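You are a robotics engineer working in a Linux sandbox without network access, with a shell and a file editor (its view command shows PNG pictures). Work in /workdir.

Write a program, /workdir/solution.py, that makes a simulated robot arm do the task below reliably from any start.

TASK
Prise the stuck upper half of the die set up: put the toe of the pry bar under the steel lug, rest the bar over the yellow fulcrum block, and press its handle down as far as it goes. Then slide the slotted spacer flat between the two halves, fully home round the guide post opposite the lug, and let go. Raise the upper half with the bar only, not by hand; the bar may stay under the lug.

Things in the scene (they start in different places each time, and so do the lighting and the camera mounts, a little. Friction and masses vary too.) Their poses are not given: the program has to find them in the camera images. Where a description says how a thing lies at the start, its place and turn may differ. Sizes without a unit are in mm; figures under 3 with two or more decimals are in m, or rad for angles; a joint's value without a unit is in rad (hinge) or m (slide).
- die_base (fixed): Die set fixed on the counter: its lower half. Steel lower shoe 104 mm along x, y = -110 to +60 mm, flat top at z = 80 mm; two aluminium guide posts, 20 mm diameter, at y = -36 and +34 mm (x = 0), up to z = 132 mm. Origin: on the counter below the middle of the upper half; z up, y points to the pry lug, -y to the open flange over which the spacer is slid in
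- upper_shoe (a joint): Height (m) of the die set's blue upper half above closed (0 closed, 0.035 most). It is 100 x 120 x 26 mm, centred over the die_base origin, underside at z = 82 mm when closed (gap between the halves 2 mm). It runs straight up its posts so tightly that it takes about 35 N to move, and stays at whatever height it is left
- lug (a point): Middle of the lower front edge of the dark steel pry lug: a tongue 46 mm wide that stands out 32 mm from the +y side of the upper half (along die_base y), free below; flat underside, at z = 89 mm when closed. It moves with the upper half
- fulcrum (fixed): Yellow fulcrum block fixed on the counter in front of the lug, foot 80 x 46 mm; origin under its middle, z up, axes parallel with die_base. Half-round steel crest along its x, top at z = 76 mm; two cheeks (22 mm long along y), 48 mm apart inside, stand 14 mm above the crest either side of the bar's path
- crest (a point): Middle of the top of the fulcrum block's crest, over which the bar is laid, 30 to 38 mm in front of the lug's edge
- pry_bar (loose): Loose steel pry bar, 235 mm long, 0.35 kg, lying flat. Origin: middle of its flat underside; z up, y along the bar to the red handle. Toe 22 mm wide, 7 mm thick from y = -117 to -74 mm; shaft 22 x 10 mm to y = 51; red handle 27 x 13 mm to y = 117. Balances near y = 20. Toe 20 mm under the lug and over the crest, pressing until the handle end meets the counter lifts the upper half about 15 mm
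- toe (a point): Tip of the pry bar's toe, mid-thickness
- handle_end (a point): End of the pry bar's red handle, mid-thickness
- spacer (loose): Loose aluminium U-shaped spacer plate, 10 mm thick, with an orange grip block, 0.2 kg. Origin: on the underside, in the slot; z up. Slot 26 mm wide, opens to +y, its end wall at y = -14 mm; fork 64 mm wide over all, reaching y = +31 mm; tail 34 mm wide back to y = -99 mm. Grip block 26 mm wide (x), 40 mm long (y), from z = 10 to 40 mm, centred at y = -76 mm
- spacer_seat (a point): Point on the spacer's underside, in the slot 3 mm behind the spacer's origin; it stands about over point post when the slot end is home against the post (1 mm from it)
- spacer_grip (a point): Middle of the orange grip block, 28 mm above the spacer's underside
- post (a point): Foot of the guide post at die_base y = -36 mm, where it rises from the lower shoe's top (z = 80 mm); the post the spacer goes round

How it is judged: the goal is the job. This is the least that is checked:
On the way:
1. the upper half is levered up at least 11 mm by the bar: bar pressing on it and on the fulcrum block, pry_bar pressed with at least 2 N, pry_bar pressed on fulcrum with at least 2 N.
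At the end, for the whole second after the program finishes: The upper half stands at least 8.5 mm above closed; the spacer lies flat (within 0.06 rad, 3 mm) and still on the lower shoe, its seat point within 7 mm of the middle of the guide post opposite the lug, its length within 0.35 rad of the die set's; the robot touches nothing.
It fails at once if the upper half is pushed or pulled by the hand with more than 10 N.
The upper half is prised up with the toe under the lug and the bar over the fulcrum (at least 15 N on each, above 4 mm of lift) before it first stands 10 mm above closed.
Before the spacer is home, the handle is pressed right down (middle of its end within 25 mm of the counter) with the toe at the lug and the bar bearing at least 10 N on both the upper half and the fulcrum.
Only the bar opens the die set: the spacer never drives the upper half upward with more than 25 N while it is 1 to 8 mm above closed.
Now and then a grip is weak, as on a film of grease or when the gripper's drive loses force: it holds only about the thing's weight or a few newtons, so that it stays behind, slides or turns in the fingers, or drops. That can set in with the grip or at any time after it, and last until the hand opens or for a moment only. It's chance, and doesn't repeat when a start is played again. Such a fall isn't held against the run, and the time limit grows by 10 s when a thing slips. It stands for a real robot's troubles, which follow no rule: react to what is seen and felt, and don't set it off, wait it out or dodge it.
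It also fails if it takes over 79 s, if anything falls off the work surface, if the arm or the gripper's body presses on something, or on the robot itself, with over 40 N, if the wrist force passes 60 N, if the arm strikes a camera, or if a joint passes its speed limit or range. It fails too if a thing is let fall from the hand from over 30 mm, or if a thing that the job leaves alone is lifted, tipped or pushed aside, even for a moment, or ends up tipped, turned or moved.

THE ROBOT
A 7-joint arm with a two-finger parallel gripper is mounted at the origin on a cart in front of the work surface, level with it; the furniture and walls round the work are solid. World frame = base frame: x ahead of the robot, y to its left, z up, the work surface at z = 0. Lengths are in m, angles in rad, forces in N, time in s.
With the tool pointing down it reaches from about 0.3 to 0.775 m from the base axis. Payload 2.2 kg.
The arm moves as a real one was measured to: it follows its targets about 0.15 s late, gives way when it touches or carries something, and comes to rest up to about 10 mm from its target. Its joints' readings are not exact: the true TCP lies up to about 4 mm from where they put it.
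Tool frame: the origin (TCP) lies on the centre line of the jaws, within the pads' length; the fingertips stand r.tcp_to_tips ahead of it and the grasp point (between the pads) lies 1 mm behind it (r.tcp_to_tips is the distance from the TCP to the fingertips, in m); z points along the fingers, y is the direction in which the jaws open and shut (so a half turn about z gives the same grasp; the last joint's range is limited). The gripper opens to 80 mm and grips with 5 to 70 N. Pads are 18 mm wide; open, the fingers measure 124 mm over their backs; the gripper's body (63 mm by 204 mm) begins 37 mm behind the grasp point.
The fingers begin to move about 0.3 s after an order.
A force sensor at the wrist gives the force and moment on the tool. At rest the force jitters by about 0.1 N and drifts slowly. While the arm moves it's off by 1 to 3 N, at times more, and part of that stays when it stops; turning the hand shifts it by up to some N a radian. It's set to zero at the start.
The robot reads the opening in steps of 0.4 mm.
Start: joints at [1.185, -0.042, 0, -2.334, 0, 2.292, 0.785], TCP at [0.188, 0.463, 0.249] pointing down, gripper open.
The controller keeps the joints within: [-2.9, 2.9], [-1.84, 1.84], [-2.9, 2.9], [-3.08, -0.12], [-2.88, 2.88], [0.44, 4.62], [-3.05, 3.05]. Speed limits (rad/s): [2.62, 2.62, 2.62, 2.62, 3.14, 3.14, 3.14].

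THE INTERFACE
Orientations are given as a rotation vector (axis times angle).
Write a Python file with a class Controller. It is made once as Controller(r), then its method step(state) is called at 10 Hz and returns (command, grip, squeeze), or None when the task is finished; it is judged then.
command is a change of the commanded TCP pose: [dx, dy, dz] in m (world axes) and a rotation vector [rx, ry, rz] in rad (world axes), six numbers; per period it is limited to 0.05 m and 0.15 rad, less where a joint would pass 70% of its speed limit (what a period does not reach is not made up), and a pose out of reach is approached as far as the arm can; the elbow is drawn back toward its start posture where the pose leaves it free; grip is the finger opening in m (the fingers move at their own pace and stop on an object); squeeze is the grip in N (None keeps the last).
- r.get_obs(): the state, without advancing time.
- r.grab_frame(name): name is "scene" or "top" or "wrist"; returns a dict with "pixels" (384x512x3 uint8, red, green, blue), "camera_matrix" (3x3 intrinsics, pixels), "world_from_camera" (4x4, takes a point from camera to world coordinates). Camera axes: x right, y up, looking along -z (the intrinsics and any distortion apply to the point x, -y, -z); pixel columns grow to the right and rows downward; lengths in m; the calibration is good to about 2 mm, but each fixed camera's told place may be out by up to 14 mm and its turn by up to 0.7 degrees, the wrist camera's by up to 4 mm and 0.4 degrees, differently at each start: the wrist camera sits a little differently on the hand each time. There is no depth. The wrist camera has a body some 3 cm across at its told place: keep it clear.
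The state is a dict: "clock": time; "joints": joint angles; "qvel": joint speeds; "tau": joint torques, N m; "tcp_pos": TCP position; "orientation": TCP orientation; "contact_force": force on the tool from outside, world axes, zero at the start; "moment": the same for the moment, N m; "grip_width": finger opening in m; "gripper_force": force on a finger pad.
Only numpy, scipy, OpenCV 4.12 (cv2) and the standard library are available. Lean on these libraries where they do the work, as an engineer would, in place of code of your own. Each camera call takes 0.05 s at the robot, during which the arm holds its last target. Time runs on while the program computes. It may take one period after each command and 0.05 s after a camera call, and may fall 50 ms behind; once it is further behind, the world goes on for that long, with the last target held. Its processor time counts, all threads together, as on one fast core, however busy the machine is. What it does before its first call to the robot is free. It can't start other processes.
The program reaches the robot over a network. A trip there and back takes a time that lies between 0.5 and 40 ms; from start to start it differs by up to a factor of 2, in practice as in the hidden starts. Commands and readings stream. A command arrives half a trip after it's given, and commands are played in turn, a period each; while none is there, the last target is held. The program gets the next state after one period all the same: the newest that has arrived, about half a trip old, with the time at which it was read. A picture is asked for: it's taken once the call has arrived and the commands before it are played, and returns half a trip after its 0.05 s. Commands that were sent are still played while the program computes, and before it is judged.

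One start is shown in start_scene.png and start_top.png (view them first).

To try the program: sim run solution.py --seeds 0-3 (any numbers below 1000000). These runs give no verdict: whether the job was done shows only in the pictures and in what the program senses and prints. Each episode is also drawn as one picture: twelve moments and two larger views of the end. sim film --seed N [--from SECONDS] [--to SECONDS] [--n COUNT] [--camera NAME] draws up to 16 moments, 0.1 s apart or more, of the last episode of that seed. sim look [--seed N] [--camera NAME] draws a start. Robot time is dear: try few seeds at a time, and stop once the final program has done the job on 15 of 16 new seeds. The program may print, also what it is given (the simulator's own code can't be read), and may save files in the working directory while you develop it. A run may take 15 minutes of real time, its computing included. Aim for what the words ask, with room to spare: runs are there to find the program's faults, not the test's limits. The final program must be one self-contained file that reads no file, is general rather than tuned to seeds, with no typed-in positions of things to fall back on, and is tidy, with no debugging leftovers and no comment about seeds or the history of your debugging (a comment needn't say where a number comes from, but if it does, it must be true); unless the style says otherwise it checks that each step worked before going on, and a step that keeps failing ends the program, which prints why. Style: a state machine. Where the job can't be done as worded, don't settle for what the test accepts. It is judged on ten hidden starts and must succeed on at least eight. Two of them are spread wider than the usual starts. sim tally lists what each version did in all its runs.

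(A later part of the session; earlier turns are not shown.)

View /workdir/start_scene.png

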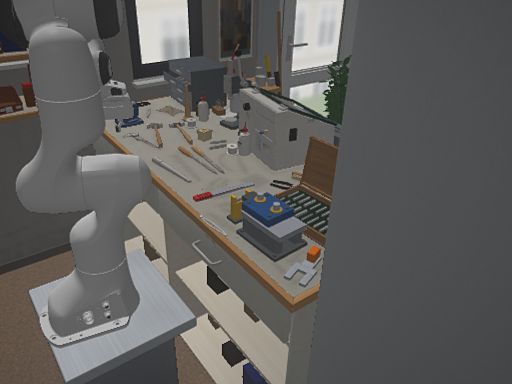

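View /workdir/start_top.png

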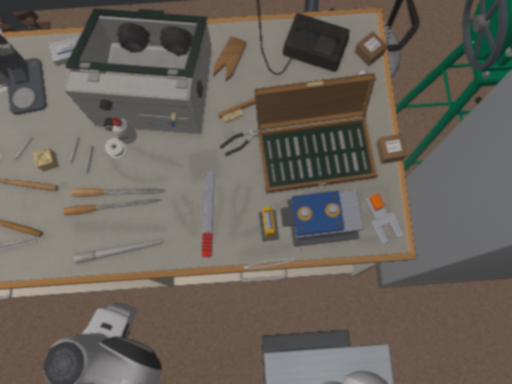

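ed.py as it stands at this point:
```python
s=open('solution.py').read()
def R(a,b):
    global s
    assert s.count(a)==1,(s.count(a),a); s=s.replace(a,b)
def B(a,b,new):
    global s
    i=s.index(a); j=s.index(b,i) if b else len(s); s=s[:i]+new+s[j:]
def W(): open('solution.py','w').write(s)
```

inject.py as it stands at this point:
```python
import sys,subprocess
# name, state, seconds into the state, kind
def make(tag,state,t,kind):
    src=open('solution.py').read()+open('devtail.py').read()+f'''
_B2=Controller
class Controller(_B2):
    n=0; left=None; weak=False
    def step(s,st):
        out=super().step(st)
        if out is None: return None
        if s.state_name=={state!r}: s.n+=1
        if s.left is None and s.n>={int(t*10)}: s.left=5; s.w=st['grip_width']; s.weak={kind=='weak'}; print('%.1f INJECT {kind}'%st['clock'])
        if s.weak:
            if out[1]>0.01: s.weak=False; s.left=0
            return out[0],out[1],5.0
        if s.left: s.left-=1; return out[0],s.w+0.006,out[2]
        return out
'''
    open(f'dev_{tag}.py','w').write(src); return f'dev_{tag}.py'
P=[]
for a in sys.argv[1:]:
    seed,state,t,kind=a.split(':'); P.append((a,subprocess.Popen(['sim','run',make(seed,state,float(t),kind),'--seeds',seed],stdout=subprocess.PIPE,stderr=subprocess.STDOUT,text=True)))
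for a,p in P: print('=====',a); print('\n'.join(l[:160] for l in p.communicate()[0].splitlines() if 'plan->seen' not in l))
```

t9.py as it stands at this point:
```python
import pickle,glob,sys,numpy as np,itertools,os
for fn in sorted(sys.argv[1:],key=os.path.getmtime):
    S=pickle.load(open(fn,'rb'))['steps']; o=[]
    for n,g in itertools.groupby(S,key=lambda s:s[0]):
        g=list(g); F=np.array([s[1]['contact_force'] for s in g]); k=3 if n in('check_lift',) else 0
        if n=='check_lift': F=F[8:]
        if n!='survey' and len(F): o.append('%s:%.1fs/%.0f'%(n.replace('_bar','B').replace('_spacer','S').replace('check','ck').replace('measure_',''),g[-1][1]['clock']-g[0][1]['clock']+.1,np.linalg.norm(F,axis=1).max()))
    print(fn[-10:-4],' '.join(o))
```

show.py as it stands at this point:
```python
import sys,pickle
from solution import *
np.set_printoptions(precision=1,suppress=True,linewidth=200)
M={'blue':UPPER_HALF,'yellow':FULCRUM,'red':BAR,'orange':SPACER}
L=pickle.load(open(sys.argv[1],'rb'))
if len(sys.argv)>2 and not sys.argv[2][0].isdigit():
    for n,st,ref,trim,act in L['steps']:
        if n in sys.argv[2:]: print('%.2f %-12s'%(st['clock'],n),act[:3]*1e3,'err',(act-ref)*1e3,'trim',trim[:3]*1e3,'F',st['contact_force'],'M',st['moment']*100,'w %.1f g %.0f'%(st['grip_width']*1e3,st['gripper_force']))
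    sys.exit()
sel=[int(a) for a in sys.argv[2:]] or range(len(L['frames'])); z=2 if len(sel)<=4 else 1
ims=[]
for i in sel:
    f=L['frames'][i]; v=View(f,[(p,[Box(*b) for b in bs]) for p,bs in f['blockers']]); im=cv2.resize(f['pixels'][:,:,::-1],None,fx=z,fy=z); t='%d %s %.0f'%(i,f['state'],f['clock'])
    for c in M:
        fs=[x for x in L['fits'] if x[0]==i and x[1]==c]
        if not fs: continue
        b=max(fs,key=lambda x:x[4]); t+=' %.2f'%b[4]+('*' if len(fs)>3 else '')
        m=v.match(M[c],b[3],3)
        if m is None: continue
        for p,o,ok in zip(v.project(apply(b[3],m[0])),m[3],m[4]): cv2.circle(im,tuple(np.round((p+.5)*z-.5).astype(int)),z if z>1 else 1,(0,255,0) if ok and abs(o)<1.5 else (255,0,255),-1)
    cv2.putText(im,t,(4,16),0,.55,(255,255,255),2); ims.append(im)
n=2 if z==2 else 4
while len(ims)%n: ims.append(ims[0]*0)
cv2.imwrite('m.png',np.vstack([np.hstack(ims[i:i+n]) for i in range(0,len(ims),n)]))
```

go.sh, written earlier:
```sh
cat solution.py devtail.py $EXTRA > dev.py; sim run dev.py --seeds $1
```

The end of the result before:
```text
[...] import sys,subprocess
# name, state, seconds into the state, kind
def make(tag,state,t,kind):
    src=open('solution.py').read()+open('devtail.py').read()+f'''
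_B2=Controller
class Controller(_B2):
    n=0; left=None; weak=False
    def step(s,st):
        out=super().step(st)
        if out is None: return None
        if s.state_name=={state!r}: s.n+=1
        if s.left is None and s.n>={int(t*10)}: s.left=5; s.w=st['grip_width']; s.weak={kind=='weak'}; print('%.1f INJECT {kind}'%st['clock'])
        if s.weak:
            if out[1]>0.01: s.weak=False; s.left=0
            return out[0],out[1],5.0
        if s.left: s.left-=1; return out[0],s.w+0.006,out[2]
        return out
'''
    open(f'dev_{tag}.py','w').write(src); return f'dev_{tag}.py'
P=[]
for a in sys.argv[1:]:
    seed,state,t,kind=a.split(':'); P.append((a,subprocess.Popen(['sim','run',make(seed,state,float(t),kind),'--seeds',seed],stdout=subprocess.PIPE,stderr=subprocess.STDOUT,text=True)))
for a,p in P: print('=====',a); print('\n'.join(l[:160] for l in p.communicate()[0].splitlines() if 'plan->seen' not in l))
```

```bash
cd /workdir && python3 - <<'E'
from ed import *
R('''                self.arm.corrected[:] = 1
                self.arm.stop()
                self.enter(''','''                self.arm.corrected[:] = 1
                self.enter(''')
W()
E
cp solution.py keep.py; python3 inject.py 407:carry_bar:0.1:drop 405:carry_spacer:0.1:drop 409:slide_spacer:2.5:drop | grep -v "^ *[0-9.]* \(survey\|measure\)"; python3 t9.py $(ls -t d/r*.pkl | head -3)
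```

```text
===== 407:carry_bar:0.1:drop
seed 407: ran (59.53 s, 1.81 s of it while the program computed)
  peaks (forces smoothed over 0.04 s; joint_speed as a share of its limit): {'wrist_N': 28.53, 'joint_speed': 0.51}
  printed:
    6.8 find_bar toe [ 42.4 416.   -0. ] end [105.2 190.6  -0. ]
    /workdir/d/r16212416.pkl
    11.8 INJECT drop
    12.8 s, carry_bar: the bar has slipped in the hand
    13.0 s, put_back: the bar slipped out of the fingers
    13.0 put_back 
    14.7 let_go 
    15.9 find_bar toe [ 45.2 416.8  -0. ] end [110.5 192.1  -0. ]
    30.2 seat_bar 
    31.8 check_seat toe [-2.3 68.9 81.8] end [ -1.4 301.8  58.7]
    36.6 press 
    40.1 check_lift lift 20.9 across-along [ 3.7 -0.7  0. ] [ 0.3 -0.1 -0. ]
    42.7 find_spacer sp [ -25.8 -188.6    1.1] [1895.     0.1    0.5] grasp [  0. -76.  32.] [ 0.  0. -0.] clr 16
       at post: x 0.1..0.2 z 85.2..85.9 Fmax [ 1.3 10.2  4.5] F end [-0.2 -0.6  1.5]
    55.8 slide_spacer sp [  1.  -31.9  82.7] [-0.5 -3.3 -3.9] grasp [  0. -76.  32.] [ 0.  0. -0.] clr 1
    Done at 58.1 s: the upper half is up 20.9 mm and the spacer's seat is 1.5 mm from the post.
    58.1 END seat 1.5 [  1.5 -32.7  80. ] [-9.7  0.1 -0. ]
seed 407 drawn, picture: /workdir/pics/film_51_407.png
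1 run
===== 405:carry_spacer:0.1:drop
seed 405: ran (55.54 s, 1.9 s of it while the program computed)
  peaks (forces smoothed over 0.04 s; joint_speed as a share of its limit): {'wrist_N': 25.2, 'joint_speed': 0.54}
  printed:
    6.4 find_bar toe [144.4  98.3  -0. ] end [172.2 330.6  -0.1]
    /workdir/d/r16215237.pkl
    19.0 seat_bar 
    21.0 check_seat toe [-4.6 68.8 82.2] end [ -2.5 301.5  58.1]
    25.4 press 
    28.9 check_lift lift 21.9 across-along [-1.2  0.  -0. ] [ 3.1 -0.1  0. ]
    31.2 find_spacer sp [ -75.6 -216.     1. ] [1257.7    0.2    0.4] grasp [  0. -76.  32.] [ 0.  0. -0.] clr 51
    35.2 INJECT drop
    36.3 s, carry_spacer: the spacer slipped out of the fingers
    38.0 let_go 
    39.3 find_spacer sp [ -68.5 -219.2    1. ] [1251.3    0.3    0.4] grasp [  0. -76.  32.] [ 0.  0. -0.] clr 55
       at post: x -0.1..0.5 z 85.2..85.8 Fmax [1.  7.6 3.7] F end [ 0.3 -0.   2.1]
    51.6 slide_spacer sp [  0.6 -32.1  82.8] [-0.7 -3.  -3.3] grasp [  0. -76.  32.] [ 0.  0. -0.] clr 1
    Done at 54.1 s: the upper half is up 21.9 mm and the spacer's seat is 0.6 mm from the post.
    54.1 END seat 0.6 [  0.6 -32.9  80. ] [-11.2   0.1  -0.1]
seed 405 drawn, picture: /workdir/pics/film_52_405.png
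1 run
===== 409:slide_spacer:2.5:drop
seed 409: ran (46.64 s, 0.38 s of it while the program computed)
  peaks (forces smoothed over 0.04 s; joint_speed as a share of its limit): {'wrist_N': 25.87, 'joint_speed': 0.52}
  printed:
    5.9 find_bar toe [ 22.2 305.7   0. ] end [254.1 274.2   0. ]
    /workdir/d/r16213111.pkl
    18.3 seat_bar 
    19.9 check_seat toe [-3.3 68.1 81.8] end [ -2.3 300.9  58. ]
    24.3 press 
    27.8 check_lift lift 20.8 across-along [-4.   4.3 -0. ] [ 0.  -0.1  0. ]
    30.2 find_spacer sp [ -64.5 -200.3    1. ] [1402.7    0.1    0.5] grasp [  0. -76.  32.] [ 0.  0. -0.] clr 29
    40.1 INJECT drop
       at post: x 0.0..0.9 z 84.9..87.7 Fmax [0.8 8.5 4.1] F end [ 0.1 -0.   2.6]
    42.8 slide_spacer sp [ -0.1 -32.   86.3] [-1.3 -2.8 -3.3] grasp [  0. -76.  32.] [ 0.  0. -0.] clr 1
    Done at 45.2 s: the upper half is up 20.8 mm and the spacer's seat is 0.6 mm from the post.
    45.2 END seat 0.6 [  0.5 -32.8  80. ] [-11.5   0.   -0.1]
seed 409 drawn, picture: /workdir/pics/film_50_409.png
1 run
213111 die:3.1s/4 findB:2.6s/5 gripB:3.9s/27 carryB:3.6s/6 seatB:5.0s/11 ck_seat:1.6s/3 press:4.4s/30 ck_lift:3.5s/3 findS:2.4s/3 gripS:3.9s/3 carryS:3.6s/3 slideS:5.2s/9 ckS:2.5s/3
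215237 die:3.9s/4 findB:2.4s/3 gripB:4.7s/5 carryB:3.0s/6 seatB:4.9s/8 ck_seat:2.0s/2 press:4.4s/32 ck_lift:3.5s/3 findS:2.3s/3 gripS:4.0s/3 carryS:1.1s/3 let_go:1.7s/2 findS:1.3s/2 gripS:3.9s/2 carryS:3.3s/4 slideS:5.2s/8 ckS:2.6s/3
212416 die:3.2s/4 findB:3.4s/4 gripB:5.0s/11 carryB:1.0s/4 put_back:0.1s/3 let_go:1.7s/4 findB:1.2s/4 gripB:5.0s/11 carryB:4.4s/6 seatB:5.0s/8 ck_seat:1.6s/3 press:4.7s/27 ck_lift:3.5s/3 findS:2.7s/2 gripS:3.9s/2 carryS:3.9s/4 slideS:5.3s/9 ckS:2.5s/2
```

```bash
cd /workdir && python3 show.py d/r16213111.pkl grip_bar | cut -c1-170 | tail -26
```

```text
7.16 grip_bar     [599.1 294.5  99. ] err [ 0.2 -1.3 48.9 -0.7  2.9  0.3] trim [3.7 0.4 3.1] F [0.4 0.8 0.3] M [ 1.8 -3.9  1.3] w 46.1 g 0
7.26 grip_bar     [595.4 293.8  85. ] err [-3.5 -2.  48.5 -0.2  5.3 -1.8] trim [3.7 0.4 3.1] F [-1.5  0.5  0.7] M [1.4 0.6 1. ] w 46.1 g 0
7.36 grip_bar     [593.4 293.2  68.1] err [-5.4 -2.7 41.5  0.1  8.  -3.7] trim [3.7 0.4 3.1] F [-1.6 -0.1  0.4] M [ 3.5 -2.9  1.6] w 46.1 g 0
7.46 grip_bar     [592.4 292.2  51.6] err [-6.4 -3.7 30.1  0.   7.9 -4.7] trim [3.7 0.4 3.1] F [0.4 0.  1.5] M [ 1.1 -2.6  1. ] w 46.1 g 0
7.56 grip_bar     [592.6 291.8  38.3] err [-6.3 -4.  18.   0.2  6.7 -4.9] trim [3.7 0.4 3.1] F [-0.8 -0.2 -0.4] M [ 2.8 -4.   2.2] w 46.1 g 0
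7.66 grip_bar     [593.3 292.2  29.3] err [-5.5 -3.7  9.   0.3  5.2 -4.5] trim [5.2 1.4 2.9] F [-0.9  0.9 -0.4] M [ 2.  -3.8  2.3] w 46.1 g 0
7.76 grip_bar     [594.4 292.8  25.2] err [-4.4 -3.   4.9  0.4  3.8 -3.9] trim [6.5 2.2 2.1] F [-0.8  0.  -0.5] M [ 2.5 -3.7  1.8] w 46.1 g 0
7.86 grip_bar     [596.4 294.1  25.3] err [-2.5 -1.8  5.   0.4  0.8 -1.9] trim [7.1 2.7 0.8] F [-0.7  0.2  0.6] M [ 0.4 -0.2  1.4] w 46.1 g 0
7.96 grip_bar     [599.3 296.2  26.6] err [ 0.5  0.4  6.3  0.4 -4.3  1.9] trim [ 7.   2.6 -1. ] F [-0.5  0.7  0.2] M [ 4.1 -6.6  3. ] w 46.1 g 0
8.06 grip_bar     [600.3 297.   25.6] err [ 1.4  1.1  5.3  0.2 -4.7  2.9] trim [ 6.6  2.3 -2.4] F [-0.2  0.9  0.8] M [ 3.4 -6.1  2. ] w 46.1 g 0
8.16 grip_bar     [599.4 296.3  22.2] err [ 0.6  0.5  2.8 -0.  -0.9  0.9] trim [ 6.4  2.2 -3. ] F [-0.6  0.9  0. ] M [ 2.7 -4.1  1.7] w 46.1 g 0
8.26 grip_bar     [598.2 295.1  18.7] err [-0.6 -0.7  1.  -0.3  3.4 -2. ] trim [ 6.6  2.4 -2.5] F [-1.1  1.   0.1] M [ 1.3 -1.7  1.7] w 46.1 g 0
8.36 grip_bar     [597.8 294.6  17.4] err [-1.  -1.2  1.4 -0.3  4.8 -3.2] trim [ 6.9  2.7 -1.7] F [-0.7  0.1 -0.2] M [ 1.8 -2.5  1.6] w 46.1 g 0
8.46 grip_bar     [598.5 295.2  18. ] err [-0.3 -0.7  3.7 -0.2  2.8 -2.2] trim [ 7.   2.9 -1.3] F [-0.3  0.4 -0.4] M [ 1.5 -3.5  2.3] w 46.1 g 0
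8.56 grip_bar     [599.4 296.1  18.9] err [ 0.6  0.3  6.3  0.1  0.1 -0.4] trim [ 6.8  2.8 -1.5] F [ 0.2  0.6 -0. ] M [ 2.7 -3.8  1.8] w 46.1 g 0
8.66 grip_bar     [599.5 296.6  18.9] err [ 0.6  0.8  8.   0.2 -0.7  0.3] trim [ 6.6  2.6 -2.3] F [-0.4  0.9  0.5] M [ 2.4 -3.5  1.2] w 46.1 g 0
8.76 grip_bar     [599.  296.4  17.5] err [ 0.2  0.5  8.4  0.2  0.4 -0.1] trim [ 6.6  2.5 -3.1] F [-0.2  1.1  1. ] M [ 3.  -4.1  1.4] w 46.1 g 0
8.86 grip_bar     [598.4 295.6  14.3] err [-0.5 -0.2  6.9  0.   1.9 -1.2] trim [ 6.7  2.5 -3.5] F [-0.2  0.7 -0.3] M [ 2.8 -3.   1.5] w 46.1 g 0
8.96 grip_bar     [597.8 294.8  10.4] err [ 0.   0.  -1.5  0.   0.   0. ] trim [ 6.7  2.5 -3.5] F [-9.4 -2.9 25.6] M [ 17.  160.2   8.8] w 46.1 g 16
9.06 grip_bar     [598.2 295.1  10.5] err [ 0.4  0.3 -1.4  0.4 -1.1  1.1] trim [ 6.6  2.5 -3.5] F [-2.4 -0.8  5.4] M [-12.2  41.7   6.7] w 46.1 g 3
9.16 grip_bar     [598.3 295.1  10.5] err [ 0.5  0.3 -1.4  1.  -1.3  1.2] trim [ 6.5  2.4 -3.5] F [-2.7 -0.8  3.5] M [-9.2 42.9  7.9] w 46.1 g 1
9.26 grip_bar     [598.5 295.1  10.7] err [ 0.7  0.2 -1.3  0.7 -1.7  0.8] trim [ 6.3  2.3 -3.2] F [-0.2  0.3  0.1] M [ 2.2 -3.7  1.3] w 46.1 g 0
9.36 grip_bar     [598.6 295.   10.7] err [ 0.8  0.1 -1.3 -0.2 -2.   0.3] trim [ 6.1  2.3 -2.9] F [-0.4  0.7  0.4] M [ 6.6 -4.3  0.3] w 42.7 g 0
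9.46 grip_bar     [598.5 295.   10.6] err [ 0.7  0.2 -1.3 -0.7 -2.   0.2] trim [ 5.9  2.2 -2.5] F [-0.5  0.7 -0.1] M [ 4.4 -2.8  0.9] w 33.6 g 0
9.56 grip_bar     [598.5 295.1  10.7] err [ 0.7  0.3 -1.3 -0.8 -2.1  0.2] trim [ 5.7  2.1 -2.2] F [-0.4  0.4  0.2] M [ 2.  -2.8  1.8] w 23.8 g 0
9.66 grip_bar     [598.5 295.3  10.7] err [ 0.7  0.4 -1.2 -0.7 -2.1  0.5] trim [ 5.5  2.  -1.8] F [-1.3  0.2  0.2] M [-2.7 13.1  0.6] w 21.5 g 65
```

```bash
cd /workdir && python3 - <<'E'
from ed import *
R('''        if (yield from arm.feel(shift(z=-0.014 if on_counter else -0.002) @ target, 0.018, 5.0)):
''','''        arm.corrected[2] = not on_counter  # height feedback would make the touch-down jerky
        touched = yield from arm.feel(shift(z=-0.016 if on_counter else -0.002) @ target, 0.02, 5.0)
        arm.corrected[2] = 1
        if touched:
''')
W()
E
sh go.sh 304,409,307 2>&1 | grep -i "seed\|peaks\|done\|grip_bar\| s, "; python3 t9.py $(ls -t d/r*.pkl | head -3); python3 show.py $(ls -t d/r*.pkl | head -1) grip_bar | cut -c1-170 | tail -22
```

```text
seed 304: ran (49.59 s, 1.12 s of it while the program computed)
  peaks (forces smoothed over 0.04 s; joint_speed as a share of its limit): {'wrist_N': 32.41, 'joint_speed': 0.5}
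    11.2 grip_bar plan->seen [-3.7  0.6 -3.8] [-8.  -2.8  0. ] w 21.5
    Done at 48.2 s: the upper half is up 23.2 mm and the spacer's seat is 1.2 mm from the post.
seed 409: ran (54.61 s, 0.48 s of it while the program computed)
  peaks (forces smoothed over 0.04 s; joint_speed as a share of its limit): {'wrist_N': 29.69, 'joint_speed': 0.52}
    9.8 grip_bar plan->seen [ 0.1  0.1 -0.6] [-0.5 -0.3 -2. ] w 21.5
    10.4 s, carry_bar: the bar slipped out of the fingers
    17.5 grip_bar plan->seen [ 0.1  0.9 -0.4] [-1.  -1.7 -1.4] w 21.5
    Done at 53.2 s: the upper half is up 20.7 mm and the spacer's seat is 0.8 mm from the post.
seed 307: ran (57.36 s, 0.88 s of it while the program computed)
  peaks (forces smoothed over 0.04 s; joint_speed as a share of its limit): {'wrist_N': 30.04, 'joint_speed': 0.44}
    19.1 grip_bar plan->seen [ 2.9  0.7 -2.6] [-5.1  3.3 -0.4] w 21.5
    Done at 56.0 s: the upper half is up 20.8 mm and the spacer's seat is 1.0 mm from the post.
seed 304 drawn, picture: /workdir/pics/film_55_304.png
seed 307 drawn, picture: /workdir/pics/film_55_307.png
seed 409 drawn, picture: /workdir/pics/film_55_409.png
289411 die:3.8s/4 findB:3.3s/3 gripB:4.0s/7 carryB:4.2s/7 seatB:4.9s/8 ck_seat:1.6s/2 press:4.8s/30 ck_lift:3.5s/4 findS:2.6s/3 gripS:4.0s/3 carryS:3.7s/5 slideS:5.3s/9 ckS:2.6s/2
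291221 die:3.1s/3 findB:2.6s/3 gripB:3.9s/15 carryB:0.6s/4 let_go:1.9s/3 findB:1.3s/1 gripB:3.9s/19 carryB:3.6s/6 seatB:5.0s/12 ck_seat:1.6s/2 press:4.5s/28 ck_lift:3.5s/3 findS:2.4s/3 gripS:3.9s/3 carryS:3.6s/4 slideS:5.1s/6 ckS:2.6s/3
288884 die:3.2s/3 findB:2.0s/3 shiftB:6.7s/19 findB:3.3s/3 gripB:3.9s/8 carryB:3.0s/7 seatB:4.9s/7 ck_seat:2.0s/2 press:4.7s/28 ck_lift:3.5s/3 findS:2.6s/3 gripS:3.9s/3 carryS:4.6s/4 slideS:5.2s/8 ckS:2.6s/2
16.95 grip_bar     [555.8 361.2  36.6] err [-4.9 -1.4 17.7  0.7 -7.8  9.2] trim [3.5 3.7 2.3] F [-1.2 -0.8  0.4] M [-2.8 -3.8  2.8] w 46.1 g 0
17.05 grip_bar     [556.4 361.3  27.8] err [-4.3 -1.3  8.9  0.4 -7.5  8.5] trim [4.7 4.1 2.1] F [-1.4 -1.1 -1.1] M [-4.3 -3.8  2.8] w 46.1 g 0
17.15 grip_bar     [557.4 361.7  23.3] err [-3.3 -0.9  4.4 -0.  -7.2  7.2] trim [5.6 4.3 1.6] F [-1.5 -0.9 -0.7] M [-4.4 -4.1  2.4] w 46.1 g 0
17.25 grip_bar     [559.4 362.7  23.1] err [-1.3  0.1  4.2 -0.6 -5.4  3. ] trim [6.  4.3 0.5] F [-1.4 -0.9  0.2] M [-4.  -1.8  3.5] w 46.1 g 0
17.35 grip_bar     [561.6 363.5  24.3] err [ 0.9  0.9  5.4 -1.3 -2.8 -1.7] trim [ 5.8  4.1 -1. ] F [-1.  -1.1  0.6] M [-3.2 -5.9  2.9] w 46.1 g 0
17.45 grip_bar     [561.9 363.4  23.6] err [ 1.2  0.8  4.7 -1.7 -2.6 -2.3] trim [ 5.4  3.8 -2.4] F [-0.3 -1.2  0.7] M [-4.3 -4.2  1.7] w 46.1 g 0
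17.55 grip_bar     [561.1 363.1  21.1] err [ 0.4  0.5  3.2 -1.5 -3.7 -0.5] trim [ 5.3  3.7 -2.4] F [-0.8 -1.1  0.3] M [-4.5 -4.2  2.9] w 46.1 g 0
17.65 grip_bar     [560.1 362.9  18.3] err [-0.5  0.3  2.3 -1.1 -4.8  1. ] trim [ 5.5  3.6 -2.4] F [-1.2 -0.8  0.2] M [-4.1 -2.8  2. ] w 46.1 g 0
17.75 grip_bar     [560.  363.   17.2] err [-0.7  0.4  3.1 -0.9 -4.6  0.5] trim [ 5.7  3.5 -2.4] F [-1.4 -0.9 -0.4] M [-4.9 -1.5  2.1] w 46.1 g 0
17.85 grip_bar     [560.5 363.3  17.5] err [-0.2  0.7  5.3 -0.9 -3.6 -1.5] trim [ 5.7  3.3 -2.4] F [-1.  -0.6 -0.2] M [-3.4 -4.3  2.1] w 46.1 g 0
17.95 grip_bar     [560.6 363.2  17.2] err [-0.1  0.6  7.  -1.1 -3.2 -2.1] trim [ 5.7  3.1 -2.4] F [-1.2 -0.4  0.2] M [-3.8 -4.   2.5] w 46.1 g 0
18.05 grip_bar     [560.4 362.9  15.7] err [-0.3  0.3  7.4 -1.3 -3.3 -1.6] trim [ 5.8  3.  -2.4] F [-0.6 -0.7  0.5] M [-4.3 -3.4  2.5] w 46.1 g 0
18.15 grip_bar     [560.  362.5  13.4] err [-0.7 -0.1  7.1 -1.2 -3.3 -0.6] trim [ 6.   3.1 -2.4] F [-0.9 -0.9 -0.3] M [-5.1 -3.4  2.9] w 46.1 g 0
18.25 grip_bar     [559.7 362.1  11.1] err [-0.9 -0.4  6.7 -0.3 -2.7 -0.1] trim [ 6.3  3.2 -2.4] F [-0.8 -0.8  0.1] M [-4.7 -3.2  2.6] w 46.1 g 0
18.35 grip_bar     [560.1 362.3  10.5] err [ 0.   0.  -1.5  0.   0.   0. ] trim [ 6.3  3.2 -2.4] F [-4.6 -2.5  5.5] M [-34.5  65.3   9.8] w 46.1 g 3
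18.45 grip_bar     [560.1 362.3  10.5] err [ 0.  -0.  -1.5  0.7  0.4  0.2] trim [ 6.3  3.2 -2.4] F [-3.  -2.1  4.5] M [-21.   36.6   6.9] w 46.1 g 2
18.55 grip_bar     [560.4 362.5  10.7] err [ 0.3  0.2 -1.3  0.9  0.8 -0.4] trim [ 6.2  3.1 -2.4] F [-1.2 -0.4 -0.4] M [-6.4  0.2  2.6] w 46.1 g 0
18.65 grip_bar     [561.1 363.1  11.5] err [ 1.1  0.8 -0.5  0.8  1.3 -2.4] trim [ 5.9  2.9 -2.4] F [-0.8 -0.4 -0. ] M [-3.1 -3.8  2. ] w 46.1 g 0
18.75 grip_bar     [561.4 363.2  11.8] err [ 1.4  0.9 -0.2  0.5  1.1 -3.3] trim [ 5.5  2.7 -2.3] F [-1.2 -0.9 -0. ] M [-4.  -2.5  2.2] w 42.0 g 0
18.85 grip_bar     [561.5 363.2  11.8] err [ 1.4  0.9 -0.2  0.3  0.8 -3.5] trim [ 5.1  2.4 -2.3] F [-1.  -0.6 -0.2] M [-4.8 -2.3  2.6] w 32.9 g 0
18.95 grip_bar     [561.7 362.4  11.6] err [ 1.6  0.1 -0.4  0.4  1.2 -2.6] trim [ 4.6  2.4 -2.1] F [-4.  -3.9  2.6] M [-75.1  61.1  -1.8] w 23.1 g 2
19.05 grip_bar     [561.8 362.3  11.6] err [ 1.7 -0.  -0.4  0.2  1.  -2.8] trim [ 4.2  2.4 -2. ] F [-0.6 -1.3 -0.1] M [-22.1  -6.   -2.9] w 21.5 g 65
```

```bash
cd /workdir && cp solution.py keep.py; awk 'length>120' solution.py; python3 -m pyflakes solution.py; sim run solution.py --seeds 500-503; sim run solution.py --seeds 504-507
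```

```text
seed 500: ran (56.16 s, 0.42 s of it while the program computed)
  peaks (forces smoothed over 0.04 s; joint_speed as a share of its limit): {'wrist_N': 31.38, 'joint_speed': 0.53}
  printed:
    Done at 54.8 s: the upper half is up 23.3 mm and the spacer's seat is 1.6 mm from the post.
seed 501: ran (46.79 s, 0.57 s of it while the program computed)
  peaks (forces smoothed over 0.04 s; joint_speed as a share of its limit): {'wrist_N': 27.67, 'joint_speed': 0.41}
  printed:
    Done at 45.4 s: the upper half is up 24.2 mm and the spacer's seat is 0.2 mm from the post.
seed 502: ran (49.36 s, 1.25 s of it while the program computed)
  peaks (forces smoothed over 0.04 s; joint_speed as a share of its limit): {'wrist_N': 31.19, 'joint_speed': 0.46}
  printed:
    Done at 48.0 s: the upper half is up 20.1 mm and the spacer's seat is 0.7 mm from the post.
seed 503: ran (46.93 s, 1.15 s of it while the program computed)
  peaks (forces smoothed over 0.04 s; joint_speed as a share of its limit): {'wrist_N': 30.33, 'joint_speed': 0.41}
  printed:
    Done at 45.5 s: the upper half is up 21.5 mm and the spacer's seat is 1.0 mm from the post.
seed 500 drawn, picture: /workdir/pics/film_59_500.png
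seed 501 drawn, picture: /workdir/pics/film_59_501.png
seed 502 drawn, picture: /workdir/pics/film_59_502.png
seed 503 drawn, picture: /workdir/pics/film_59_503.png
4 run
seed 504: ran (57.03 s, 1.02 s of it while the program computed)
  peaks (forces smoothed over 0.04 s; joint_speed as a share of its limit): {'wrist_N': 33.98, 'joint_speed': 0.59}
  printed:
    11.3 s, carry_bar: the bar slipped out of the fingers
    Done at 55.6 s: the upper half is up 25.0 mm and the spacer's seat is 1.1 mm from the post.
seed 505: ran (58.19 s, 0.66 s of it while the program computed)
  peaks (forces smoothed over 0.04 s; joint_speed as a share of its limit): {'wrist_N': 31.5, 'joint_speed': 0.42}
  printed:
    Done at 56.8 s: the upper half is up 22.4 mm and the spacer's seat is 1.4 mm from the post.
seed 506: ran (49.77 s, 1.45 s of it while the program computed)
  peaks (forces smoothed over 0.04 s; joint_speed as a share of its limit): {'wrist_N': 29.81, 'joint_speed': 0.47}
  printed:
    Done at 48.4 s: the upper half is up 22.0 mm and the spacer's seat is 0.3 mm from the post.
seed 507: ran (54.83 s, 1.02 s of it while the program computed)
  peaks (forces smoothed over 0.04 s; joint_speed as a share of its limit): {'wrist_N': 28.7, 'joint_speed': 0.49}
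  printed:
    36.4 s, grip_spacer: the hand met something on its way down to the spacer
    42.3 s, grip_spacer: the hand met something on its way down to the spacer
    47.9 s, grip_spacer: the hand met something on its way down to the spacer
    53.5 s, grip_spacer: the hand met something on its way down to the spacer
    Giving up: grip_spacer failed 4 times.
seed 504 drawn, picture: /workdir/pics/film_63_504.png
seed 505 drawn, picture: /workdir/pics/film_63_505.png
seed 506 drawn, picture: /workdir/pics/film_63_506.png
seed 507 drawn, picture: /workdir/pics/film_63_507.png
4 run
```

View /workdir/pics/film_63_507.png

```bash
cd /workdir && sh go.sh 507 | cut -c1-200; python3 show.py $(ls -t d/r*.pkl | head -1) grip_spacer | cut -c1-170 | sed -n 15,60p
```

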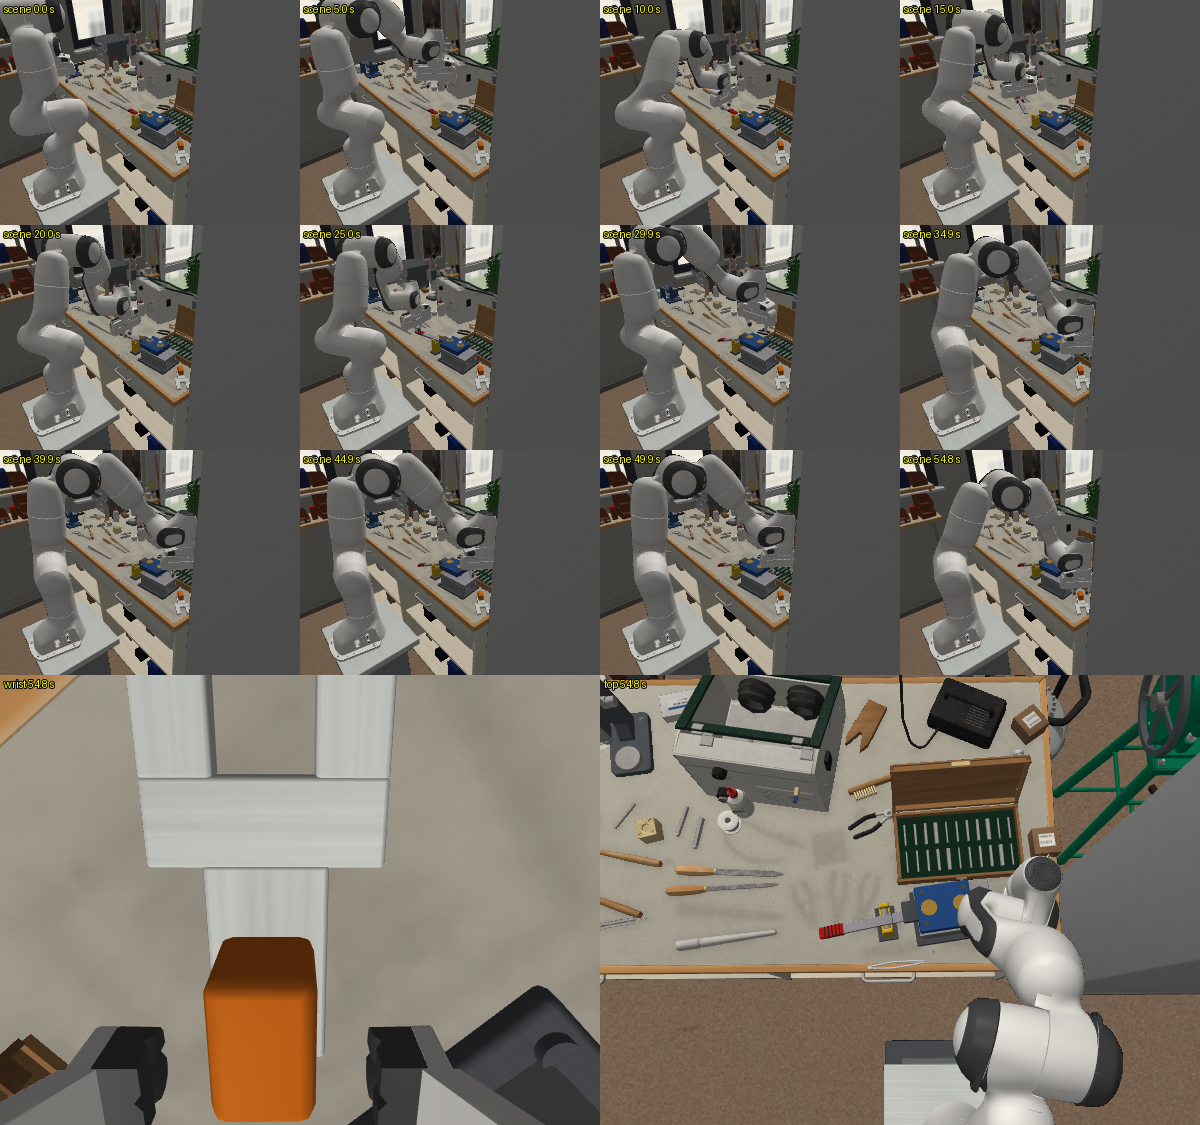

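```text
seed 507: ran (71.98 s, 1.35 s of it while the program computed)
  peaks (forces smoothed over 0.04 s; joint_speed as a share of its limit): {'wrist_N': 34.13, 'joint_speed': 0.49}
  printed:
    0.2 survey 
    4.0 measure_die die [492.3  20.2  -2. ] [151.7  -0.    0.1] ful [  0.2 132.4   0. ]
    7.6 find_bar toe [ 87.1 460.9  -0. ] end [ 84.9 226.9  -0. ]
    /workdir/d/r16452010.pkl
    11.8 grip_bar plan->seen [ 0.6  1.8 -0.7] [ 3.5 -2.4  4.1] w 21.2
    12.9 s, carry_bar: the bar slipped out of the fingers
    12.9 carry_bar plan->seen [ 0.6  1.8 -0.7] [ 3.5 -2.4  4.1] w 5.3
    14.6 let_go 
       shift [-17.5  -1.3   0. ] [150.   0.   0.] grasp [ 0. 70.  8.] [1570.8    0.    -0. ] room 47 com [507.4 350.6  -2. ]
    15.8 find_bar toe [ 94.4 458.1  -0.1] end [ 43.8 229.6  -0.1]
    21.6 shift_bar 
    24.2 find_bar toe [ 96.1 457.6  -0. ] end [ 78.8 224.3  -0. ]
    28.4 grip_bar plan->seen [ 0.6  1.3 -0.6] [ 3.1 -4.2  0.9] w 21.2
    32.9 carry_bar plan->seen [ 0.6  1.3 -0.6] [ 3.1 -4.2  0.9] w 21.2
    37.9 seat_bar 
    39.5 check_seat toe [-2.1 69.  81.8] end [ -2.8 302.   60.5]
    44.2 press 
    47.7 check_lift lift 25.2 across-along [-0.6  3.  -0. ] [-0.3 -0.1  0.1]
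    50.6 find_spacer sp [ -57.4 -221.1    1.4] [2364.6    0.2    0.3] grasp [  0. -76.  32.] [1570.8    0.    -0. ] clr 0
    53.5 s, grip_spacer: the hand met something on its way down to the spacer
    53.5 grip_spacer ValueError('matmul: Input operand 1 does not have enough dimensions (has 0, gufunc core with signature (n?,k),(k,m?)->(n?,m?) requires 1)')
    55.2 let_go 
    56.6 find_spacer sp [ -57.5 -221.3    1.3] [2365.1    0.1    0.4] grasp [  0. -76.  32.] [1570.8    0.    -0. ] clr 0
    59.4 s, grip_spacer: the hand met something on its way down to the spacer
    59.4 grip_spacer ValueError('matmul: Input operand 1 does not have enough dimensions (has 0, gufunc core with signature (n?,k),(k,m?)->(n?,m?) requires 1)')
    61.1 let_go 
    62.2 find_spacer sp [ -57.5 -221.3    1.3] [2365.3    0.1    0.4] grasp [  0. -76.  32.] [1570.8    0.    -0. ] clr 0
    65.0 s, grip_spacer: the hand met something on its way down to the spacer
    65.0 grip_spacer ValueError('matmul: Input operand 1 does not have enough dimensions (has 0, gufunc core with signature (n?,k),(k,m?)->(n?,m?) requires 1)')
    66.7 let_go 
    67.8 find_spacer sp [ -57.6 -221.4    1.3] [2364.9    0.1    0.4] grasp [  0. -76.  32.] [1570.8    0.    -0. ] clr 0
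    70.7 s, grip_spacer: the hand met something on its way down to the spacer
    Giving up: grip_spacer failed 4 times.
    70.7 END seat inf [ -57.6 -221.4    1.3] [2364.9    0.1    0.4]
seed 507 drawn, picture: /workdir/pics/film_64_507.png
1 run
52.17 grip_spacer  [ 510.2 -147.3   74.4] err [ -3.3  -1.9  15.    1.2 -12.2  -2.9] trim [ 6.5 -4.8  1. ] F [0.7 0.6 0.4] M [-1.2 -6.7  0. ] w 49.9 g 0
52.27 grip_spacer  [ 510.6 -147.9   65.3] err [ -2.9  -2.4   5.9   0.9 -12.4  -1.4] trim [ 7.4 -4.1  1.5] F [-0.2 -0.7 -1.4] M [-0.8 -7.   0.4] w 49.9 g 0
52.37 grip_spacer  [ 511.9 -148.1   61.5] err [ -1.5  -2.6   2.1   0.9 -11.2   0.1] trim [ 7.8 -3.4  1.5] F [ 0.6  0.7 -1.2] M [-1.  -7.8  0.3] w 49.9 g 0
52.47 grip_spacer  [ 513.9 -147.6   61.8] err [ 0.5 -2.2  2.5  0.5 -7.4  2.3] trim [ 7.7 -2.8  0.9] F [-0.5  0.7 -0.3] M [-3.  -6.3  1.1] w 49.9 g 0
52.57 grip_spacer  [ 516.2 -146.3   62.8] err [ 2.7 -0.8  3.5 -0.8 -1.5  3.7] trim [ 6.9 -2.5 -0.1] F [ 0.2  0.4 -0.2] M [ -1.4 -11.5   1.1] w 49.9 g 0
52.67 grip_spacer  [ 516.4 -145.4   62.7] err [ 2.9  0.1  3.3 -1.5  1.4  2.4] trim [ 6.1 -2.6 -1. ] F [-0.5  0.7 -0.5] M [-0.8 -6.7  0.9] w 49.9 g 0
52.77 grip_spacer  [ 515.9 -145.6   61.9] err [ 2.5 -0.1  4.9 -2.8  2.2  0.5] trim [ 5.4 -2.5 -1.7] F [-0.2  0.7 -0.1] M [-2.3 -8.4  0.4] w 49.9 g 0
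52.87 grip_spacer  [ 514.7 -146.3   60.4] err [ 1.3 -0.8  8.  -4.8  1.5 -2.5] trim [ 5.  -2.3 -2. ] F [-0.1  0.6  0.1] M [-1.8 -6.8  0.6] w 49.9 g 0
52.97 grip_spacer  [ 513.7 -146.6   58.7] err [ 0.2 -1.1 11.  -6.   0.9 -4.9] trim [ 5.  -2.  -1.8] F [-0.7 -0.2  0.5] M [-4.6 -7.4  0.5] w 49.9 g 0
53.07 grip_spacer  [ 513.3 -146.    56.3] err [-0.2 -0.5 13.3 -5.5  1.2 -4.9] trim [ 5.  -1.9 -1.5] F [-0.2  0.6  0.1] M [-3.5 -7.2  0.8] w 49.9 g 0
53.17 grip_spacer  [ 513.3 -145.    52.7] err [-0.2  0.5 14.3 -3.7  1.9 -3.6] trim [ 5.1 -2.  -1.3] F [-0.1  0.5 -0.4] M [-2.1 -7.1  0.1] w 49.9 g 0
53.27 grip_spacer  [ 513.2 -144.2   48.4] err [-0.3  1.3 14.7 -2.3  2.3 -1.7] trim [ 5.2 -2.4 -1.3] F [0.2 0.1 0.3] M [-1.8 -6.9  0.5] w 49.9 g 0
53.37 grip_spacer  [ 512.6 -144.2   44. ] err [-0.8  1.3 12.6 -2.4  2.3 -0.4] trim [ 5.4 -2.7 -1.3] F [ 0.3  0.6 -1.1] M [-1.6 -7.1  0.4] w 49.9 g 0
56.57 grip_spacer  [ 490.6 -175.   171.3] err [-2.7 -1.6  3.  -2.2 -2.   0.3] trim [ 0.2 -2.4  2.6] F [ 0.   0.9 -0. ] M [-2.8 -7.7  0.8] w 80.1 g 0
56.79 grip_spacer  [ 491.1 -174.3  171.5] err [-5.6 -5.7  9.9 -0.6 -1.5  0.7] trim [ 0.6 -2.5  2.2] F [-0.2  0.2  0.3] M [-2.  -8.2  1. ] w 80.1 g 0
56.89 grip_spacer  [ 491.3 -173.8  171.5] err [-11.6 -13.6  21.5   0.2  -1.3   0.7] trim [ 0.9 -2.7  1.8] F [-0.3 -0.1 -0.1] M [-4.2 -6.2  1.4] w 80.1 g 0
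56.99 grip_spacer  [ 491.7 -171.5  170.3] err [-17.3 -19.9  32.    4.3  -1.3  -1.7] trim [ 1.2 -3.3  1.3] F [-0.1  0.   1.1] M [-7.1 -8.4  0.9] w 80.1 g 0
57.09 grip_spacer  [ 492.3 -165.9  164.4] err [-20.2 -19.   32.7  14.4  -2.6 -10.4] trim [ 1.2 -3.3  1.3] F [ 0.2 -0.4  0.7] M [-6.8 -3.6  1.2] w 76.0 g 0
57.19 grip_spacer  [ 495.9 -158.   153.4] err [-17.5 -12.4  23.4  21.9  -2.1 -14.1] trim [ 1.2 -3.3  1.3] F [-0.8  0.2  0.1] M [-3.8 -5.9  0.2] w 66.9 g 0
57.29 grip_spacer  [ 501.2 -150.2  140.9] err [-12.2  -4.6  12.1  24.7  -1.6 -16.4] trim [ 3.1 -4.2  1.2] F [-0.1  0.3 -0.3] M [  0.1 -10.5   0.1] w 56.7 g 0
57.39 grip_spacer  [ 505.6 -145.4  132.4] err [ -7.8   0.2   8.3  25.8  -1.8 -18.4] trim [ 4.8 -4.9  1.4] F [ 0.3  0.8 -1. ] M [  4.6 -12.3   0.7] w 51.0 g 0
57.49 grip_spacer  [ 509.6 -145.6  130.2] err [ -3.7   0.   15.5  18.6  -0.3 -13. ] trim [ 5.8 -5.   1.5] F [-0.4  0.5 -1.2] M [-4.4 -6.9  1. ] w 50.3 g 0
57.59 grip_spacer  [ 513.6 -146.8  130.7] err [ 0.2 -1.2 28.9  7.2  2.6 -3.9] trim [ 5.8 -4.6  1. ] F [0.1 0.1 0.1] M [ -3.5 -12.1   0.4] w 49.9 g 0
57.69 grip_spacer  [ 514.5 -147.1  127.5] err [ 1.1 -1.5 39.9 -0.9  3.5 -0.9] trim [ 5.8 -4.6  1. ] F [-0.3 -0.4  0.4] M [-3.6 -7.  -0.3] w 49.9 g 0
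57.79 grip_spacer  [ 513.7 -147.   118.1] err [ 0.3 -1.4 43.4 -4.2  2.  -4.1] trim [ 5.8 -4.6  1. ] F [-0.8  0.   1.1] M [-3.8 -9.9 -0.1] w 49.9 g 0
57.89 grip_spacer  [ 512.1 -146.6  103.3] err [-1.3 -1.  38.1 -4.4 -0.2 -8.8] trim [ 5.8 -4.6  1. ] F [ 0.3  0.8 -0.2] M [-2.5 -8.5  1.3] w 49.9 g 0
57.99 grip_spacer  [ 510.8 -146.4   87.6] err [ -2.6  -0.8  27.1  -4.5  -1.4 -10.4] trim [ 5.8 -4.6  1. ] F [-1.1 -0.  -1.8] M [-1.9 -8.2  0.4] w 49.9 g 0
58.09 grip_spacer  [ 509.9 -146.3   74.1] err [ -3.5  -0.7  14.8  -4.6  -1.8 -10. ] trim [ 5.8 -4.6  1. ] F [-1.1  0.6 -1. ] M [-3.3 -6.6  0.5] w 49.9 g 0
58.19 grip_spacer  [ 510.3 -146.4   65.3] err [-3.1 -0.8  6.  -4.5 -1.6 -8.5] trim [ 6.6 -4.4  1.5] F [ 0.7  0.1 -1.6] M [-3.1 -7.6  1.1] w 49.9 g 0
58.29 grip_spacer  [ 511.5 -146.9   61.6] err [-1.9 -1.3  2.3 -4.5 -1.1 -6.8] trim [ 7.2 -4.   1.5] F [ 0.   0.6 -0.6] M [-3.  -8.2  1. ] w 49.9 g 0
58.39 grip_spacer  [ 513.4 -147.3   61.9] err [-0.  -1.7  2.6 -4.5  0.2 -2.9] trim [ 7.2 -3.5  0.8] F [-0.4 -0.2  0.3] M [-3.2 -4.5  0.4] w 49.9 g 0
58.49 grip_spacer  [ 515.4 -147.4   63.1] err [ 2.  -1.8  3.8 -3.5  1.7  1.1] trim [ 6.6 -3.  -0.3] F [-0.3  0.2 -0.2] M [ -3.8 -10.5   1. ] w 49.9 g 0
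58.59 grip_spacer  [ 515.6 -146.7   63. ] err [ 2.2 -1.1  3.7 -2.2  1.8  1.2] trim [ 6.  -2.7 -1.3] F [-0.4  0.4 -0.3] M [-2.2 -7.1  1.3] w 49.9 g 0
58.69 grip_spacer  [ 515.2 -146.    61.9] err [ 1.8 -0.4  4.9 -1.2  1.  -0.7] trim [ 5.5 -2.6 -2. ] F [-0.4  0.2 -0.4] M [-2.6 -8.4  0.3] w 49.9 g 0
58.79 grip_spacer  [ 514.4 -145.7   60. ] err [ 1.  -0.1  7.7 -0.9 -0.1 -3.7] trim [ 5.2 -2.6 -2.2] F [ 0.   0.3 -0.1] M [-4.1 -6.8  1. ] w 49.9 g 0
58.89 grip_spacer  [ 514.  -145.6   58.2] err [ 0.6  0.  10.6 -0.9 -0.5 -4.6] trim [ 5.  -2.6 -1.9] F [-0.7  0.7 -0.1] M [-3.5 -7.5  1.1] w 49.9 g 0
58.99 grip_spacer  [ 513.8 -145.6   55.9] err [ 0.4  0.  12.9 -1.  -0.2 -3.6] trim [ 4.9 -2.6 -1.5] F [-0.3  0.6  0.2] M [-2.4 -8.   0.8] w 49.9 g 0
59.09 grip_spacer  [ 513.6 -145.6   52.4] err [ 0.2  0.  14.1 -0.9  0.2 -2. ] trim [ 4.9 -2.6 -1.3] F [-0.8  0.5 -0.3] M [-2.6 -7.8  0.6] w 49.9 g 0
59.19 grip_spacer  [ 513.2 -145.5   48.4] err [-0.2  0.1 14.8 -1.   0.5 -0.8] trim [ 4.9 -2.6 -1.2] F [-0.8 -0.2  0.9] M [-3.7 -8.3  1.2] w 49.9 g 0
59.29 grip_spacer  [ 512.6 -145.4   44.2] err [-0.8  0.2 12.8 -1.   0.5 -0.3] trim [ 5.1 -2.7 -1.3] F [-0.5 -0.3 -0.1] M [-2.1 -7.   1. ] w 49.9 g 0
62.19 grip_spacer  [ 489.3 -171.5  169.2] err [-3.9  2.1  0.9  4.4 -7.5 -4. ] trim [-1.6 -1.4  3.1] F [-0.3  0.3 -0.5] M [-0.6 -8.5  0.8] w 80.1 g 0
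62.42 grip_spacer  [ 490.  -174.3  170.5] err [-6.7 -5.6  8.8  0.8 -6.5 -0.7] trim [-0.9 -1.5  3. ] F [ 0.1  0.2 -0.1] M [-2.6 -7.7  1. ] w 80.1 g 0
62.52 grip_spacer  [ 490.1 -174.5  170.7] err [-12.7 -14.3  20.7   0.6  -6.2  -0.3] trim [-0.3 -1.6  2.8] F [-0.2  0.2  0.3] M [-1.  -7.7 -0. ] w 80.1 g 0
62.62 grip_spacer  [ 490.4 -173.3  170.2] err [-18.6 -21.6  31.9   2.8  -6.1  -1.3] trim [ 0.4 -1.7  2.3] F [-0.5 -0.8  0.3] M [-9.2 -8.5  0.6] w 80.1 g 0
62.72 grip_spacer  [ 491.5 -167.2  165.7] err [-21.  -20.3  34.   14.   -6.4  -8.2] trim [ 0.4 -1.7  2.3] F [-0.2 -0.4  0.7] M [-7.5 -3.6  0.4] w 76.0 g 0
62.82 grip_spacer  [ 495.3 -157.7  155.2] err [-18.1 -12.1  25.2  24.7  -5.4 -11.5] trim [ 0.4 -1.7  2.3] F [-0.6  0.6 -0.2] M [-3.2 -6.   1.4] w 66.9 g 0
```

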